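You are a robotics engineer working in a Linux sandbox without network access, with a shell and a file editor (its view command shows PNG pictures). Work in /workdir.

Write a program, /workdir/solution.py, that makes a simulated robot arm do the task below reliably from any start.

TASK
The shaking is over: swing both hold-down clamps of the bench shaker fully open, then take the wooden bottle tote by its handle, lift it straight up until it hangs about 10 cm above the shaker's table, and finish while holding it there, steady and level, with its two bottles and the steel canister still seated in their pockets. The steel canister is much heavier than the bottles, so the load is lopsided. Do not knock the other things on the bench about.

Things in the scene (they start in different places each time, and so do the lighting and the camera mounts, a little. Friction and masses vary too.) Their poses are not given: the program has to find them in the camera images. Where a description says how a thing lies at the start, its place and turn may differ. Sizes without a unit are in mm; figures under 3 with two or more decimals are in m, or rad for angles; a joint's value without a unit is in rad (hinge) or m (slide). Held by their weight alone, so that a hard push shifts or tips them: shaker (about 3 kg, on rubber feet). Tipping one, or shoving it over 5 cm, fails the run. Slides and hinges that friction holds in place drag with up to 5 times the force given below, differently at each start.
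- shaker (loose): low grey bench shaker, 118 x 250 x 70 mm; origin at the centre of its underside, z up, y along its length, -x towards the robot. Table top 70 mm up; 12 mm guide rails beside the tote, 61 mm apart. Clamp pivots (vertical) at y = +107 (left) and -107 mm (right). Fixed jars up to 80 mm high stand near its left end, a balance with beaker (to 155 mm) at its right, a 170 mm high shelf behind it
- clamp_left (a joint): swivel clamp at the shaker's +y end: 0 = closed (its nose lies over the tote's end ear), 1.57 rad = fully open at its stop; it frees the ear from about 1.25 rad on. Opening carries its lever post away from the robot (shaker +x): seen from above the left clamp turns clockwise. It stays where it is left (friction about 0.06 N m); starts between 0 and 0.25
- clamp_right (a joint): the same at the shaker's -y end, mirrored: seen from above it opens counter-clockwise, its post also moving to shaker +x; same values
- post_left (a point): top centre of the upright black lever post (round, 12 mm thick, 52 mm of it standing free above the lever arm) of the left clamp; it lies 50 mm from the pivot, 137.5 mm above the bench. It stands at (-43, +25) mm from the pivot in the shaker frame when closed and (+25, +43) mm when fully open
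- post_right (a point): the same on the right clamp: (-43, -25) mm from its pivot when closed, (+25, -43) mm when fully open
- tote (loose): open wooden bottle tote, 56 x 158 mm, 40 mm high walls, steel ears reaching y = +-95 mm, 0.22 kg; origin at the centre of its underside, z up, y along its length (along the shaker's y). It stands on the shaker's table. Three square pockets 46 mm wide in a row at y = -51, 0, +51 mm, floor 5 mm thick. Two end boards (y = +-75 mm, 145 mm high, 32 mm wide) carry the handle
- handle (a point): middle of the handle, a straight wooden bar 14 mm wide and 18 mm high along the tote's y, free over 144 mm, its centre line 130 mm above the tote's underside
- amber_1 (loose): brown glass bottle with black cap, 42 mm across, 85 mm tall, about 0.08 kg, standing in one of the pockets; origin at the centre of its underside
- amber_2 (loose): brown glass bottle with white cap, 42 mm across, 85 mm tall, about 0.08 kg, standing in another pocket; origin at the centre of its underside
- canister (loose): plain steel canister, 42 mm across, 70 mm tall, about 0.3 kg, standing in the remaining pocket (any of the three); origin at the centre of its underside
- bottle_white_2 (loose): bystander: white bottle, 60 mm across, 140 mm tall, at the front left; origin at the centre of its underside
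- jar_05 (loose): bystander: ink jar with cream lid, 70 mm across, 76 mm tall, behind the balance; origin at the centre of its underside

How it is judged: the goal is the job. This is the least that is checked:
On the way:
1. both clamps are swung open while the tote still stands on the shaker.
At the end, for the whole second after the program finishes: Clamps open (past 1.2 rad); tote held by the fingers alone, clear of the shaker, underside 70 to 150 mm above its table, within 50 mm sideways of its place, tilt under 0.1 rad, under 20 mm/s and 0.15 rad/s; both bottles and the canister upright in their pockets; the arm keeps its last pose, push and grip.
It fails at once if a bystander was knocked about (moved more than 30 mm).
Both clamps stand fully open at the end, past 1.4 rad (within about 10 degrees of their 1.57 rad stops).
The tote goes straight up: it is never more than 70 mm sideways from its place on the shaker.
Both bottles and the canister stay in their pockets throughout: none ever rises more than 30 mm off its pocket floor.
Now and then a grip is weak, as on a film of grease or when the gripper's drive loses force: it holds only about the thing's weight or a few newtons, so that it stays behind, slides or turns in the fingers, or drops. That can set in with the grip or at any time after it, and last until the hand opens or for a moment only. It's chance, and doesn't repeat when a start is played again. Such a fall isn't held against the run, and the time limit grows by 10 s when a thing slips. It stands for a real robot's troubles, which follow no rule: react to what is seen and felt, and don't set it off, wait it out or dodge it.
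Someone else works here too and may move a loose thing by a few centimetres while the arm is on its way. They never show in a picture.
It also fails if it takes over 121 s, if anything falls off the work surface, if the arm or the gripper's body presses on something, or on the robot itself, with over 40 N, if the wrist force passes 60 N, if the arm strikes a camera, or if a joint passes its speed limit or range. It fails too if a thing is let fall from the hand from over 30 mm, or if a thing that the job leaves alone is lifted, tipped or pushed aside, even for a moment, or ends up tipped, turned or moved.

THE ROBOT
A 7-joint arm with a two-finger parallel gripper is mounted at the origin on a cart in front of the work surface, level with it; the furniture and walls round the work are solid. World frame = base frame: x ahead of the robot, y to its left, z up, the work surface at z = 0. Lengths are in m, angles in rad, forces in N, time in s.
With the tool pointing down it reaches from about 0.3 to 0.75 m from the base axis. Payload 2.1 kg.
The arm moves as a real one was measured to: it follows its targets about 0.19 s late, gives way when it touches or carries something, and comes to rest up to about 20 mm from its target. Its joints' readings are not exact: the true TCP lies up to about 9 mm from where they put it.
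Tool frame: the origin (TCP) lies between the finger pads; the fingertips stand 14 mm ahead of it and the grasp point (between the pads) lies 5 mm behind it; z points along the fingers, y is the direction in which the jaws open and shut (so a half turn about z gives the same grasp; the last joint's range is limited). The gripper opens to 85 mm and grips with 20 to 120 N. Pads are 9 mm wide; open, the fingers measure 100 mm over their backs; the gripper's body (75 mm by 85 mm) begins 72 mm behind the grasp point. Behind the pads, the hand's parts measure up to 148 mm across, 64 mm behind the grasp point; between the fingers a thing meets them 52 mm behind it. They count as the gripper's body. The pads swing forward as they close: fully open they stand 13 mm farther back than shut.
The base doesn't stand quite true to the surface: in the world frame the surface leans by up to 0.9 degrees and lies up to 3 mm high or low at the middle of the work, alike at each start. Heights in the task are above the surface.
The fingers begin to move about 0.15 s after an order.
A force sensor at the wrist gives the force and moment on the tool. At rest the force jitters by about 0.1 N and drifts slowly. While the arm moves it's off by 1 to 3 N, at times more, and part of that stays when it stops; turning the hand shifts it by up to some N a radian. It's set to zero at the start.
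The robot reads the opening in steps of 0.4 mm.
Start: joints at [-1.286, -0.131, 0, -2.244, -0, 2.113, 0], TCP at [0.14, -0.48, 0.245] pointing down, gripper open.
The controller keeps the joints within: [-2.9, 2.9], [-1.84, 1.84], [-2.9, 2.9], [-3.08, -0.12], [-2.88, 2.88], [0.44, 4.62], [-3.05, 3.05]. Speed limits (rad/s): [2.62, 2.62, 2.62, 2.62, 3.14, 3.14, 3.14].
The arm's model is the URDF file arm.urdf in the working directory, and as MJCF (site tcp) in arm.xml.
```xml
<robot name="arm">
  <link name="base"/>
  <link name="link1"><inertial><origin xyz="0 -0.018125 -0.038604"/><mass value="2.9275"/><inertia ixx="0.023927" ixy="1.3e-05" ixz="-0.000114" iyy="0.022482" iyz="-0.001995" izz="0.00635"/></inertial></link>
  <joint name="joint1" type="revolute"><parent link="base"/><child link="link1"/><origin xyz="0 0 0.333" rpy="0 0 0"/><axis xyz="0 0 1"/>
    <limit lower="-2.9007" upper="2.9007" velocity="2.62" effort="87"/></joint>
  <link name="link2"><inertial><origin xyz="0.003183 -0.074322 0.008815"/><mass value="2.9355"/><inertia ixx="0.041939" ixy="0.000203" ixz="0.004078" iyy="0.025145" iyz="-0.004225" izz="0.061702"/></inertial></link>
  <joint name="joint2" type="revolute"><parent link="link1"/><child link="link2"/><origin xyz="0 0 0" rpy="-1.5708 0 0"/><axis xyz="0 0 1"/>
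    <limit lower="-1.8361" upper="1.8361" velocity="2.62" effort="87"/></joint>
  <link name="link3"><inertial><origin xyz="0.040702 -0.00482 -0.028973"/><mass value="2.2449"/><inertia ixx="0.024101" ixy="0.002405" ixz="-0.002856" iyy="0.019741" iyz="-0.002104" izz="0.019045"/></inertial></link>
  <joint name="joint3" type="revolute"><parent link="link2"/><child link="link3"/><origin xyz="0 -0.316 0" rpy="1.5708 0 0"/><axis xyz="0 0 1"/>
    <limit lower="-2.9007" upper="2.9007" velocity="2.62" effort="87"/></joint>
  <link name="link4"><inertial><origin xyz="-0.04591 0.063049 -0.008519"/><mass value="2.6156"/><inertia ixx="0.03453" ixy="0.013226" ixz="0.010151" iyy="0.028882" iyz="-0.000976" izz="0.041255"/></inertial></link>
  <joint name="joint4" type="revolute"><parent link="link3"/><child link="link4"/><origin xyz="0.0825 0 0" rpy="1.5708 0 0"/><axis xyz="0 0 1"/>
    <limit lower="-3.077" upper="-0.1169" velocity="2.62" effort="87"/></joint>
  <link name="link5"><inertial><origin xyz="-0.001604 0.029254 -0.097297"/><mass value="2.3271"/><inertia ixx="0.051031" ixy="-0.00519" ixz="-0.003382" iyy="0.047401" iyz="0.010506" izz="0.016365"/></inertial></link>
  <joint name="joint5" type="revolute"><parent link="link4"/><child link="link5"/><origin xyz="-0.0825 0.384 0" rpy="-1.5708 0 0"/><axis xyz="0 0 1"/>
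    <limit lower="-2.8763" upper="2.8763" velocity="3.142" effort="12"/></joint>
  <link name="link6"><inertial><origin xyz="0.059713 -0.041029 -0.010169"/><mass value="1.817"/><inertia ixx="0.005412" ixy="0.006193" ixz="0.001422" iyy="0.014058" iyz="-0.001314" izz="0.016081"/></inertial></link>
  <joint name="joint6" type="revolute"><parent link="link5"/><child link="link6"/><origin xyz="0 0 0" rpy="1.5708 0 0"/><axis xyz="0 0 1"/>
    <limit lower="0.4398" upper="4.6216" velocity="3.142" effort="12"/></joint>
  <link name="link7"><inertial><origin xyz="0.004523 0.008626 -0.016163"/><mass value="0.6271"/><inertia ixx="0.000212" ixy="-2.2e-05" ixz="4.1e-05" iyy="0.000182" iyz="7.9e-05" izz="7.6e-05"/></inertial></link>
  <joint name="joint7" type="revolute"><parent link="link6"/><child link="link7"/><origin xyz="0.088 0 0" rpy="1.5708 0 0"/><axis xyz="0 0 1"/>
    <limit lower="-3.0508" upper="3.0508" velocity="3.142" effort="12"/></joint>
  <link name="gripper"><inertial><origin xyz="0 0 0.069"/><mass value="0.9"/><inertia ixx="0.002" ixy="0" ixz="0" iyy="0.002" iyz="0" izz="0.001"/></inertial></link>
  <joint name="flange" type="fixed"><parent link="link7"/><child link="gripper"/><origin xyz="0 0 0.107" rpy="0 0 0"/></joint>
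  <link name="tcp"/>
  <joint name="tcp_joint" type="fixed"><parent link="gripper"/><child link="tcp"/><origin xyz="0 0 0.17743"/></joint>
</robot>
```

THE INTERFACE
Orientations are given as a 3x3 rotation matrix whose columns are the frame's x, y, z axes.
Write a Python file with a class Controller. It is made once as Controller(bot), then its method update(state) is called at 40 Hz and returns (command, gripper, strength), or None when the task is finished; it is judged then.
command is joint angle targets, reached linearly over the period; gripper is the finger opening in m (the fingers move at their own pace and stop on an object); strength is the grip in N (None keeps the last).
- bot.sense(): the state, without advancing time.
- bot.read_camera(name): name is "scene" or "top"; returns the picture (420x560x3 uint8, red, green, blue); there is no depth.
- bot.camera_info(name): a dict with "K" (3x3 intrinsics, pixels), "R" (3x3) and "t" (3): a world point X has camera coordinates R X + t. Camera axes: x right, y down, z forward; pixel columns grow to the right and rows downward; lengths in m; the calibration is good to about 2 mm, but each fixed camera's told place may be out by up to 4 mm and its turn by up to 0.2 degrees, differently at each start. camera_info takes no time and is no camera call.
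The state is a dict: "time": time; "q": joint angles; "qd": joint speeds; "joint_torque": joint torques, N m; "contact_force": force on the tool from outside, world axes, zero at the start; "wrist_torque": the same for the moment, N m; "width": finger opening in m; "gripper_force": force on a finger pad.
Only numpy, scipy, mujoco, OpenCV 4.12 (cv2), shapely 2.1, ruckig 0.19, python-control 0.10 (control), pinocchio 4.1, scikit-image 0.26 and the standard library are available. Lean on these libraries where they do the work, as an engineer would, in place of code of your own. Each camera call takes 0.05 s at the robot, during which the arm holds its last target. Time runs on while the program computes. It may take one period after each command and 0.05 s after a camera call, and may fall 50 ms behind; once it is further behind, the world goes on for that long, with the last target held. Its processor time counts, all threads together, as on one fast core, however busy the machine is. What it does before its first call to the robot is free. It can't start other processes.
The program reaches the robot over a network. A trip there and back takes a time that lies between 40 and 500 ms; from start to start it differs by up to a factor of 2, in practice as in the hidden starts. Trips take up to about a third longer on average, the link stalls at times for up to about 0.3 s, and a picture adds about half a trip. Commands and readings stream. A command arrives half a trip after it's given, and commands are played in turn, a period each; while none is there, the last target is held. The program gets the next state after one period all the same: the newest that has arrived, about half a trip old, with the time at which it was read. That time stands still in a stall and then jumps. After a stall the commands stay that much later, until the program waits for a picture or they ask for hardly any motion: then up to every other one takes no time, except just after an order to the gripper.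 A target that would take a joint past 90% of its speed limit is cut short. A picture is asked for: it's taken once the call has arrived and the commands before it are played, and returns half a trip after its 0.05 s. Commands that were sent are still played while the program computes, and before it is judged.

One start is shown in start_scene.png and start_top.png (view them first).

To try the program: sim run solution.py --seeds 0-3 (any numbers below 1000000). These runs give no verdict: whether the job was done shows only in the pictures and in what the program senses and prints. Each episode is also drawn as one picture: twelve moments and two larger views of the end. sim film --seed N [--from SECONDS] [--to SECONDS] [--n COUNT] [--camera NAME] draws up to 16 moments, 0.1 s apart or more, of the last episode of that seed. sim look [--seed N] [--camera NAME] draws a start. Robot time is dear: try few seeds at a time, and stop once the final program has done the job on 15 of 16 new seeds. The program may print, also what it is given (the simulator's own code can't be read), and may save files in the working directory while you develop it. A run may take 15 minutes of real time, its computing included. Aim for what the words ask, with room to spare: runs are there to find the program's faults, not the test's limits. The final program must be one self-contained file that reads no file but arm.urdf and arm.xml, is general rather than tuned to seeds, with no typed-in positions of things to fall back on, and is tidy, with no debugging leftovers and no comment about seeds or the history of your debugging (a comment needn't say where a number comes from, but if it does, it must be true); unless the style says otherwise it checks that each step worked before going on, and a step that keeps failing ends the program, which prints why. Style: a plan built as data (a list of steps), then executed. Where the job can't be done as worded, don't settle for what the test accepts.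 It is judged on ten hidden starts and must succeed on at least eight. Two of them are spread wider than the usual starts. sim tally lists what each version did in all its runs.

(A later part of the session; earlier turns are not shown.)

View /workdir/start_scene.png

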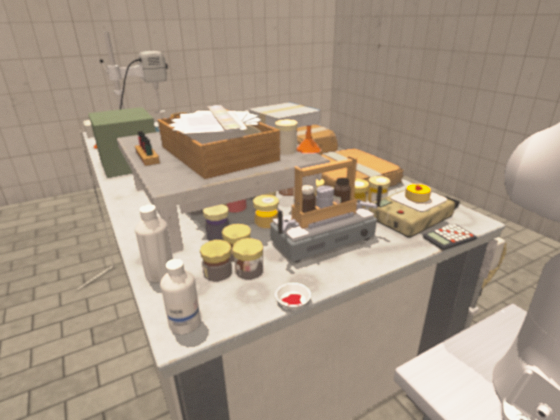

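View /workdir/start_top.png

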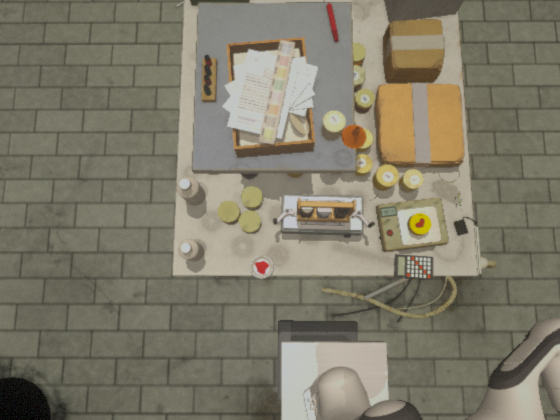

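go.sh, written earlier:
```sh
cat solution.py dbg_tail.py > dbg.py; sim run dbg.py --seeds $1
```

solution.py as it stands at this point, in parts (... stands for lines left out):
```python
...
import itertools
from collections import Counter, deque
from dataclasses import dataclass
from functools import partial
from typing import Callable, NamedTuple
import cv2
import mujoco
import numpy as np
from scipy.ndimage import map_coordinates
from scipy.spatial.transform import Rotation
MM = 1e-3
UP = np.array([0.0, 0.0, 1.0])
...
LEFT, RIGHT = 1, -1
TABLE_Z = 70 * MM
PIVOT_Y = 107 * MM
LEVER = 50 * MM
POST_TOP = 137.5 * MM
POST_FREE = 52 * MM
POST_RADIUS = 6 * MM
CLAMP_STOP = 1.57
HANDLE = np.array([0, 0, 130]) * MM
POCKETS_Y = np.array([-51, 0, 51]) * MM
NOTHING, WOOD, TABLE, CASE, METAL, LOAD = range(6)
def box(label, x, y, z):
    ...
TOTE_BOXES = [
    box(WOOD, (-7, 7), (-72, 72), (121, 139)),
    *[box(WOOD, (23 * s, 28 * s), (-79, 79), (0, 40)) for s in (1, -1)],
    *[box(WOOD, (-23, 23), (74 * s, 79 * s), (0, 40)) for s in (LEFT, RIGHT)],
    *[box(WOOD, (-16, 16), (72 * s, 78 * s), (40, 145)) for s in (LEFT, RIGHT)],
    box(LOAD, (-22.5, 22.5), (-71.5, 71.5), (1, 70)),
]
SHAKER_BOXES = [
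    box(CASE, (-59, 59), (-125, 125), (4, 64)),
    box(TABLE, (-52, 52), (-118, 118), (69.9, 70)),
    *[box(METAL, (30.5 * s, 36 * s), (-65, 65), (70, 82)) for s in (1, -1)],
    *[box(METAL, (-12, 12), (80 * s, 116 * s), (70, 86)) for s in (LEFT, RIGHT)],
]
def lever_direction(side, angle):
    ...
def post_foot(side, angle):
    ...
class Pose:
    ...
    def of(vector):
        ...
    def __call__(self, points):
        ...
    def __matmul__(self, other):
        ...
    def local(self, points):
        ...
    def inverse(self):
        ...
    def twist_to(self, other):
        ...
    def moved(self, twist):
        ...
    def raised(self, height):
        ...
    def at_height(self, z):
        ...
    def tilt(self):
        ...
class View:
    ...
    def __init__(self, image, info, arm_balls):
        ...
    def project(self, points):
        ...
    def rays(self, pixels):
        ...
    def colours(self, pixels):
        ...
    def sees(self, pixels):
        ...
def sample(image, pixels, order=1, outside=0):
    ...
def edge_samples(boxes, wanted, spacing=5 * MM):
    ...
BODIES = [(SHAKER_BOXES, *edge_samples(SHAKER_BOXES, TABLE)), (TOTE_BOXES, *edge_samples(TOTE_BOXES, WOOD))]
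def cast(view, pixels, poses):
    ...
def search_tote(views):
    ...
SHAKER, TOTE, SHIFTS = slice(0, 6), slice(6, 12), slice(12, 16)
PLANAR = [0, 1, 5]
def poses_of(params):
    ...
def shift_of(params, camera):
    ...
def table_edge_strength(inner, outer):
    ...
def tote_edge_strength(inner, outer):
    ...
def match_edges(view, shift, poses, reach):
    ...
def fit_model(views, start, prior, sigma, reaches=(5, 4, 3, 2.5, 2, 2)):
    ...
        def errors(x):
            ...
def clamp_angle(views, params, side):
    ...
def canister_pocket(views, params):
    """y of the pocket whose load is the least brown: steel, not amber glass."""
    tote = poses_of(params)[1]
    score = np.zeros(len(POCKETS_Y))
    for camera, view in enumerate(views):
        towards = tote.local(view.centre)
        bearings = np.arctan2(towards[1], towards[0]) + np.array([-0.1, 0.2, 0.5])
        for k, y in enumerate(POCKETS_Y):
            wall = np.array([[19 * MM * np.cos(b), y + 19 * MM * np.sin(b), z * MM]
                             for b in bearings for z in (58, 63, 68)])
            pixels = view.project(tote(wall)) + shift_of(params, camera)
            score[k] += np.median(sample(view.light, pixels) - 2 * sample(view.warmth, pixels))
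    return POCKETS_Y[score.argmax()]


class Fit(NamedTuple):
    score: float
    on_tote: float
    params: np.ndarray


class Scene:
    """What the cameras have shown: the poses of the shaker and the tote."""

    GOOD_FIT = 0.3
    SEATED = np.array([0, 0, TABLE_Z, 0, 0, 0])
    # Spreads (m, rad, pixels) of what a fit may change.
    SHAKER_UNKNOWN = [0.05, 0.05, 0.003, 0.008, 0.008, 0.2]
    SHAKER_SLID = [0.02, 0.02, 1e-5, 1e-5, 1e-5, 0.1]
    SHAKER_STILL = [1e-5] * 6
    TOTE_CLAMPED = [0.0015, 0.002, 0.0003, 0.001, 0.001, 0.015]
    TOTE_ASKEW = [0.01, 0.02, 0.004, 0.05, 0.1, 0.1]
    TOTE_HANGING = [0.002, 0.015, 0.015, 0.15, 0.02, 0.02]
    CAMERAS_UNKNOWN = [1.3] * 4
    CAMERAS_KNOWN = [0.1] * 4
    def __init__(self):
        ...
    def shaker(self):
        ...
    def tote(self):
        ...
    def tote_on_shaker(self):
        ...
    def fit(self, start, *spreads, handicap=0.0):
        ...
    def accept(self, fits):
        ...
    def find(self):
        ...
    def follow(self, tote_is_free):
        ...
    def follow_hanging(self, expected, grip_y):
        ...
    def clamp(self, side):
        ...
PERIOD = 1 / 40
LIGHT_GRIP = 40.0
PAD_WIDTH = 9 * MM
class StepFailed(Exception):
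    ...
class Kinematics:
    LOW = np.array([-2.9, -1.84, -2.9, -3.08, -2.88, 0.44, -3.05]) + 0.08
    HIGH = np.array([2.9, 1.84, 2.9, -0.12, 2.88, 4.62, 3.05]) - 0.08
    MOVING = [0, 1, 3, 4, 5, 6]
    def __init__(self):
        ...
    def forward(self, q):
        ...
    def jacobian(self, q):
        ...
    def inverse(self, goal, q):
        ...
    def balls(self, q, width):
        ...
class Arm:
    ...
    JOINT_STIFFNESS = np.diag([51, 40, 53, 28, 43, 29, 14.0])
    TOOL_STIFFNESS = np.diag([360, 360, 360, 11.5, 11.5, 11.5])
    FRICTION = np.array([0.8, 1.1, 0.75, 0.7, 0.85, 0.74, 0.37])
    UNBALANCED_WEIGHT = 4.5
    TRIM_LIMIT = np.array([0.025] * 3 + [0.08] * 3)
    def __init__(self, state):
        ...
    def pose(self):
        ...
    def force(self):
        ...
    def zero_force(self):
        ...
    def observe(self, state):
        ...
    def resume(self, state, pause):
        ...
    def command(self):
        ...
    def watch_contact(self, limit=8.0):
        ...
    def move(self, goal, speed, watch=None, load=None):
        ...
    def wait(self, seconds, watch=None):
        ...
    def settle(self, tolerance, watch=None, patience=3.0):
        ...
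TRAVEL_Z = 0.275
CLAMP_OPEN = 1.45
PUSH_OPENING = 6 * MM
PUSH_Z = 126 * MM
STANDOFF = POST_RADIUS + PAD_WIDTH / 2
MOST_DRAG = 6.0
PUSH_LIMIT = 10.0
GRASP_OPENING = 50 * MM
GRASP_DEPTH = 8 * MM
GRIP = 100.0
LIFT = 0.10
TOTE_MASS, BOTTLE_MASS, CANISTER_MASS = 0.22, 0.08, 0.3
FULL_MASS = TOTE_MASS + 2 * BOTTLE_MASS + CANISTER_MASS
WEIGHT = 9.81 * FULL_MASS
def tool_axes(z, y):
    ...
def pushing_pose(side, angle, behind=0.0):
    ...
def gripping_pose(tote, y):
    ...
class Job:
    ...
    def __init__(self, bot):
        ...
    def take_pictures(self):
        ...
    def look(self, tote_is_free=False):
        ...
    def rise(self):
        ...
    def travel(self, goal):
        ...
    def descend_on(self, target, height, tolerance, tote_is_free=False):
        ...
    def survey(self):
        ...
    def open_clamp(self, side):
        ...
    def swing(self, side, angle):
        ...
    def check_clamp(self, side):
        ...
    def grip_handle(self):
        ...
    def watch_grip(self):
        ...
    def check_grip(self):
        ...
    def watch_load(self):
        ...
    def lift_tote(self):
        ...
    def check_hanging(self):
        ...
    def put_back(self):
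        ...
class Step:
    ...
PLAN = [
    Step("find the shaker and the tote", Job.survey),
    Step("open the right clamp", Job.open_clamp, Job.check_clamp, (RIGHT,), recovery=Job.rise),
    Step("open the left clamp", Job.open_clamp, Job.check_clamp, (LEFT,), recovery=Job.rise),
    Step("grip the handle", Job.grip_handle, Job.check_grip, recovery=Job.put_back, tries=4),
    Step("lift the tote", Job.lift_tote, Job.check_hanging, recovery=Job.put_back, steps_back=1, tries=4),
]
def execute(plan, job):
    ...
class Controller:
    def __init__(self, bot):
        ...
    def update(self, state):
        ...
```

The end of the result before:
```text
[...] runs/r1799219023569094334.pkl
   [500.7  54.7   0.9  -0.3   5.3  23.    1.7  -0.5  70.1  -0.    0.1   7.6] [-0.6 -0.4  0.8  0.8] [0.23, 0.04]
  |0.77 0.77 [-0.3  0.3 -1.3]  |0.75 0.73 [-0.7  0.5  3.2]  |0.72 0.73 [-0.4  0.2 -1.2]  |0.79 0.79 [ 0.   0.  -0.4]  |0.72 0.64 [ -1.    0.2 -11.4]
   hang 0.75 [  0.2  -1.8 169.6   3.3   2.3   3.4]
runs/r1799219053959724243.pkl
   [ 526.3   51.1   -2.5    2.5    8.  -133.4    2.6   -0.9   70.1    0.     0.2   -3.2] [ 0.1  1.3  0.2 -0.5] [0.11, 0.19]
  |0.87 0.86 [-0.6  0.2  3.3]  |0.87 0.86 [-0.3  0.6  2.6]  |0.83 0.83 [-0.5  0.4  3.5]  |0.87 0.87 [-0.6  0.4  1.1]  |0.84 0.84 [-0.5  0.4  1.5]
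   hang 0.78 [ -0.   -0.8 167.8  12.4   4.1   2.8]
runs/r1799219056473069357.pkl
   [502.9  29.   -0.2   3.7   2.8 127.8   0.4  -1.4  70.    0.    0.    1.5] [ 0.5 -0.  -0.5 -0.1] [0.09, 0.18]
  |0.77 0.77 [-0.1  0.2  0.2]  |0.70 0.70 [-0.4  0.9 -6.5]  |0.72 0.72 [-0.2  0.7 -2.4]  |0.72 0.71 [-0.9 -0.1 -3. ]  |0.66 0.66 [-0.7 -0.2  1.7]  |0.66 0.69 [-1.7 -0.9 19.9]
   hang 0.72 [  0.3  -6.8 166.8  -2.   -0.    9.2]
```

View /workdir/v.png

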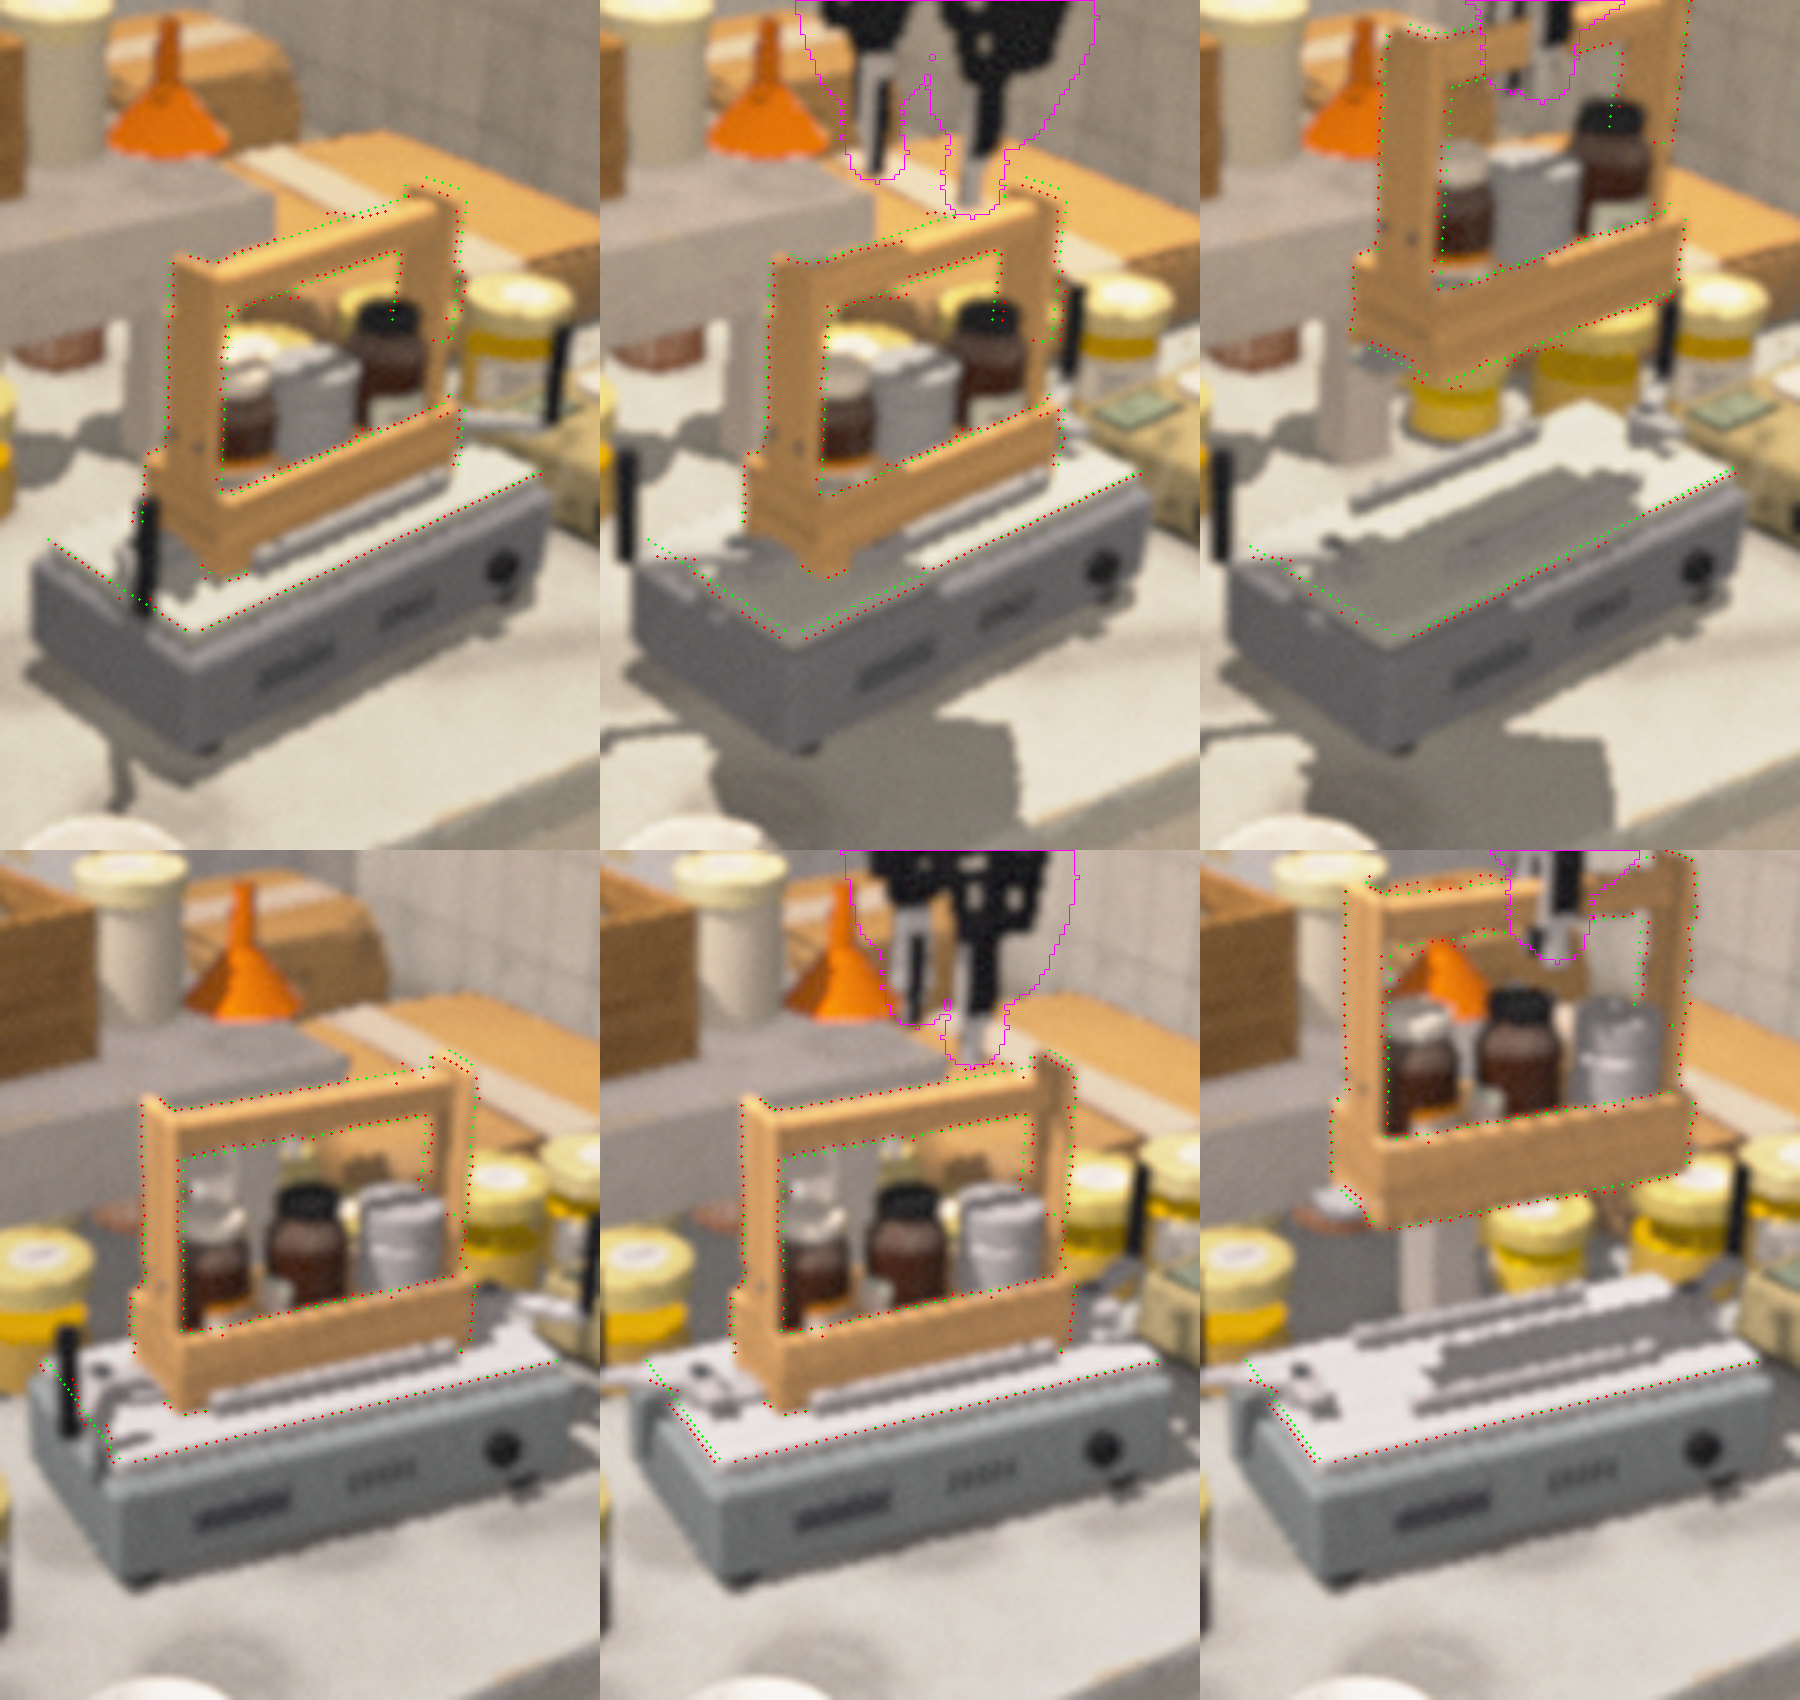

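```bash
cd /workdir; sed -i 's/GOOD_FIT = 0.3/GOOD_FIT = 0.45/' solution.py; sh go.sh 4-9 | grep -v "done: \(find\|open\|grip\)\|printed"
```

```text
seed 4: ran (62.07 s, 2.4 s of it while the program computed)
  peaks (forces smoothed over 0.04 s; joint_speed as a share of its limit): {'wrist_N': 11.45, 'joint_speed': 0.4}
       fit [(1.18, 0.84)] [549, 43, -135, 2, -1, 70, 0, 0, 0] [[0.14, 2.75], [-0.03, 2.55]]
       fit [(1.13, 0.78)] [549, 43, -135, 2, -1, 70, 0, 0, -3] [[0.14, 2.75], [-0.03, 0.9]]
       swing end: tang 5.5 rad 9.8 z 5.0 mm; F t 8.4 r -5.4 z -0.6 max 10.0 drag 7.8
       fit [(1.18, 0.77)] [549, 43, -135, 1, 0, 70, 0, 0, 0] [[0.14, 1.11], [1.6, 2.72]]
    clamp seen at 1.60 rad
       fit [(1.18, 0.83)] [549, 43, -135, 3, -1, 70, 0, 0, 0] [[0.15, 1.16], [1.6, 2.72]]
       swing end: tang 9.8 rad 1.2 z 5.1 mm; F t 5.4 r -1.1 z -0.5 max 5.5 drag 3.7
       fit [(1.15, 0.75)] [549, 43, -135, 1, -1, 70, 0, 0, -5] [[1.58, 2.75], [1.6, 0.93]]
    clamp seen at 1.58 rad
       fit [(1.18, 0.75), (0.98, 0.7), (0.74, 0.45), (0.88, 0.6)] [549, 43, -135, 0, 0, 70, 0, 0, -1] [[1.58, 2.71], [1.6, 2.7]]
       fit [(1.18, 0.76), (1.1, 0.76), (1.1, 0.75), (1.1, 0.76), (1.1, 0.75), (1.1, 0.75)] [549, 43, -135, -2, -4, 169, 5, 1, -1] [[1.58, 2.75], [1.58, 1.61]]
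    tote seen 99 mm up, 4 mm aside, tilted 0.012 rad, slid 3 mm; it weighs 6.4 N
    60.3 s: done: lift the tote
    runs/r1799219390499716225.pkl
seed 5: ran (63.51 s, 2.27 s of it while the program computed)
  peaks (forces smoothed over 0.04 s; joint_speed as a share of its limit): {'wrist_N': 8.85, 'joint_speed': 0.41}
       fit [(1.05, 0.7)] [514, 30, -66, 3, 0, 70, 0, 0, 2] [[0.04, 2.93], [0.15, 2.78]]
       fit [(1.07, 0.72)] [514, 30, -66, 3, 0, 70, 0, 0, 2] [[0.04, 3.0], [0.06, 1.66]]
       swing end: tang -0.2 rad 7.3 z 2.2 mm; F t 6.4 r -4.2 z 0.6 max 7.6 drag 4.5
       fit [(1.08, 0.63)] [514, 30, -66, 1, 0, 70, 0, 0, 0] [[0.04, 1.94], [1.59, 1.84]]
    clamp seen at 1.59 rad
       fit [(1.11, 0.74)] [514, 30, -66, 3, 0, 70, 0, 0, 5] [[0.04, 2.03], [1.58, 1.86]]
       swing end: tang 9.4 rad -0.8 z 4.8 mm; F t 4.9 r -0.5 z -0.6 max 4.9 drag 3.0
       fit [(1.12, 0.71)] [514, 30, -66, 1, 0, 70, 0, 0, -1] [[1.61, 2.81], [1.58, 1.31]]
    clamp seen at 1.61 rad
       fit [(1.03, 0.56), (0.95, 0.64), (0.66, 0.35), (0.79, 0.48)] [514, 30, -66, 1, 1, 70, 0, 0, 1] [[1.59, 2.51], [1.58, 1.77]]
       fit [(1.25, 0.78), (1.16, 0.77), (1.17, 0.78), (1.17, 0.78), (0.66, 0.27), (1.17, 0.78)] [514, 30, -66, -1, -4, 170, 8, 1, 13] [[1.6, 2.43], [1.57, 1.61]]
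    tote seen 100 mm up, 4 mm aside, tilted 0.014 rad, slid 3 mm; it weighs 7.6 N
    61.7 s: done: lift the tote
    runs/r1799219389227227384.pkl
seed 6: ran (63.28 s, 2.64 s of it while the program computed)
  peaks (forces smoothed over 0.04 s; joint_speed as a share of its limit): {'wrist_N': 8.27, 'joint_speed': 0.38}
       fit [(1.13, 0.79)] [484, 26, -42, 1, -1, 70, 0, 0, 6] [[0.01, 2.11], [0.04, 2.33]]
       fit [(1.14, 0.78)] [484, 26, -42, 1, -1, 70, 0, 0, 6] [[0.01, 2.07], [-0.01, 1.26]]
       swing end: tang -2.0 rad 4.2 z 1.4 mm; F t 5.9 r -2.6 z 1.2 max 6.4 drag 3.9
       fit [(1.15, 0.79)] [484, 26, -42, 2, -1, 70, 0, 0, 2] [[0.01, 1.22], [1.58, 1.53]]
    clamp seen at 1.58 rad
       fit [(1.14, 0.77)] [484, 26, -42, 2, 0, 70, 0, 0, 0] [[0.01, 1.22], [1.58, 1.52]]
       swing end: tang 5.4 rad -0.7 z 4.2 mm; F t 6.5 r -0.9 z -0.7 max 6.5 drag 4.7
       fit [(1.17, 0.8)] [484, 26, -42, 1, -1, 70, 0, 0, 4] [[1.59, 1.92], [1.58, 1.09]]
    clamp seen at 1.59 rad
       fit [(1.19, 0.79), (1.0, 0.75), (0.92, 0.66), (0.89, 0.63)] [484, 26, -42, 1, -1, 70, 0, 0, -1] [[1.58, 1.93], [1.58, 1.08]]
       fit [(1.04, 0.74), (0.98, 0.76), (0.97, 0.75), (0.96, 0.74), (0.98, 0.76), (0.57, 0.35)] [484, 26, -42, -1, -1, 169, 16, 8, -1] [[1.58, 1.9], [1.58, 1.08]]
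    tote seen 99 mm up, 2 mm aside, tilted 0.024 rad, slid 3 mm; it weighs 7.4 N
    61.4 s: done: lift the tote
    runs/r1799219408525878992.pkl
seed 7: ran (60.7 s, 2.26 s of it while the program computed)
  peaks (forces smoothed over 0.04 s; joint_speed as a share of its limit): {'wrist_N': 11.1, 'joint_speed': 0.39}
       fit [(1.1, 0.74)] [507, 40, -83, 2, -1, 70, 0, 0, 5] [[0.01, 2.63], [0.15, 2.5]]
       fit [(1.06, 0.72)] [507, 40, -83, 2, -1, 70, 0, 0, 4] [[0.01, 2.55], [0.09, 0.97]]
       swing end: tang 2.3 rad 8.8 z 3.3 mm; F t 7.3 r -4.7 z 0.6 max 8.6 drag 5.6
       fit [(1.05, 0.69)] [507, 40, -83, 0, 0, 70, 0, 0, 1] [[0.02, 1.31], [1.58, 2.25]]
    clamp seen at 1.58 rad
       fit [(1.07, 0.71)] [507, 40, -83, 2, -1, 70, 0, 0, 6] [[0.03, 1.52], [1.58, 2.14]]
       swing end: tang 5.1 rad 8.5 z 4.2 mm; F t 8.3 r -5.0 z -0.1 max 9.6 drag 6.9
       fit [(1.07, 0.73)] [507, 40, -83, 1, -1, 70, 0, 0, 0] [[1.61, 2.58], [1.57, 0.83]]
    clamp seen at 1.61 rad
       fit [(0.97, 0.62), (0.48, 0.39), (0.79, 0.59), (0.57, 0.37), (0.68, 0.48)] [507, 40, -83, 0, -1, 70, 0, 0, -1] [[1.61, 2.61], [1.57, 0.83]]
       fit [(1.1, 0.78), (1.02, 0.77), (1.02, 0.78), (1.02, 0.78), (1.02, 0.78), (1.01, 0.77)] [507, 40, -83, -1, -3, 167, 10, -4, 10] [[1.61, 2.53], [1.57, 0.85]]
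    tote seen 97 mm up, 3 mm aside, tilted 0.014 rad, slid 4 mm; it weighs 7.4 N
    59.0 s: done: lift the tote
    runs/r1799219387129293266.pkl
seed 8: ran (62.49 s, 1.63 s of it while the program computed)
  peaks (forces smoothed over 0.04 s; joint_speed as a share of its limit): {'wrist_N': 7.56, 'joint_speed': 0.41}
       fit [(1.15, 0.71)] [454, 31, 80, 1, -1, 70, 0, 0, 0] [[-0.01, 1.54], [0.11, 2.54]]
       fit [(1.13, 0.69)] [454, 31, 80, 1, -1, 70, 0, 0, 0] [[-0.01, 1.57], [-0.02, 1.35]]
       swing end: tang -0.7 rad 6.5 z 2.8 mm; F t 3.5 r -3.2 z 0.7 max 4.7 drag 1.6
       fit [(0.96, 0.71)] [454, 31, 80, 1, -1, 70, 0, 0, -1] [[0.01, 1.0], [1.6, 2.33]]
    clamp seen at 1.60 rad
       fit [(1.16, 0.75)] [454, 31, 80, 1, -1, 70, 0, 0, 4] [[0.01, 1.06], [1.6, 2.26]]
       swing end: tang 7.8 rad -0.7 z 3.1 mm; F t 4.6 r 0.2 z -1.0 max 4.6 drag 2.7
       fit [(1.02, 0.71)] [454, 31, 80, 1, -1, 70, 0, 0, -5] [[1.6, 2.73], [1.59, 1.06]]
    clamp seen at 1.60 rad
       fit [(0.92, 0.69), (0.8, 0.72), (0.52, 0.43), (0.65, 0.56)] [454, 31, 80, 0, 0, 70, 0, 0, 2] [[1.6, 2.64], [1.59, 1.05]]
       fit [(0.98, 0.73), (0.91, 0.74), (0.87, 0.71), (0.9, 0.73), (0.87, 0.71), (0.87, 0.71)] [454, 31, 80, -1, -3, 168, 15, 1, -10] [[1.6, 2.6], [1.56, 0.83]]
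    tote seen 98 mm up, 3 mm aside, tilted 0.017 rad, slid 5 mm; it weighs 6.7 N
    60.7 s: done: lift the tote
    runs/r1799219597858399100.pkl
seed 9: ran (58.46 s, 2.15 s of it while the program computed)
  peaks (forces smoothed over 0.04 s; joint_speed as a share of its limit): {'wrist_N': 7.56, 'joint_speed': 0.39}
       fit [(1.12, 0.76)] [511, 45, 77, 2, -1, 70, 0, 0, 3] [[0.19, 3.12], [0.27, 2.79]]
       fit [(1.12, 0.75)] [511, 45, 77, 2, -1, 70, 0, 0, 4] [[0.19, 3.12], [-0.04, 1.43]]
       swing end: tang -1.4 rad 4.5 z 2.3 mm; F t 3.9 r -2.1 z 0.7 max 4.4 drag 2.0
       fit [(1.2, 0.75)] [511, 45, 77, 2, 0, 70, 0, 0, 7] [[0.2, 1.74], [1.6, 3.16]]
    clamp seen at 1.60 rad
       fit [(1.05, 0.68)] [511, 45, 77, 2, 0, 70, 0, 0, 5] [[0.2, 1.75], [1.6, 3.1]]
       swing end: tang 5.9 rad -1.1 z 3.1 mm; F t 3.8 r -0.3 z -0.7 max 3.8 drag 2.0
       fit [(1.08, 0.69)] [511, 45, 77, 1, -1, 70, 0, 0, -3] [[1.59, 2.87], [1.6, 1.31]]
    clamp seen at 1.59 rad
       fit [(1.09, 0.7), (1.01, 0.77), (0.64, 0.4), (0.65, 0.41)] [511, 45, 77, 1, -1, 70, 0, 0, -3] [[1.6, 2.86], [1.6, 1.28]]
       fit [(1.16, 0.81), (1.1, 0.83), (1.08, 0.81), (0.76, 0.49), (0.75, 0.48), (0.65, 0.38)] [511, 45, 77, -2, -2, 170, 19, 0, 2] [[1.6, 2.81], [1.6, 1.24]]
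    tote seen 100 mm up, 3 mm aside, tilted 0.023 rad, slid 1 mm; it weighs 6.9 N
    56.7 s: done: lift the tote
    runs/r1799219590913019230.pkl
seed 4 drawn, picture: /workdir/pics/film_25_4.png
seed 5 drawn, picture: /workdir/pics/film_25_5.png
seed 6 drawn, picture: /workdir/pics/film_25_6.png
seed 7 drawn, picture: /workdir/pics/film_25_7.png
seed 8 drawn, picture: /workdir/pics/film_25_8.png
seed 9 drawn, picture: /workdir/pics/film_25_9.png
6 run
```

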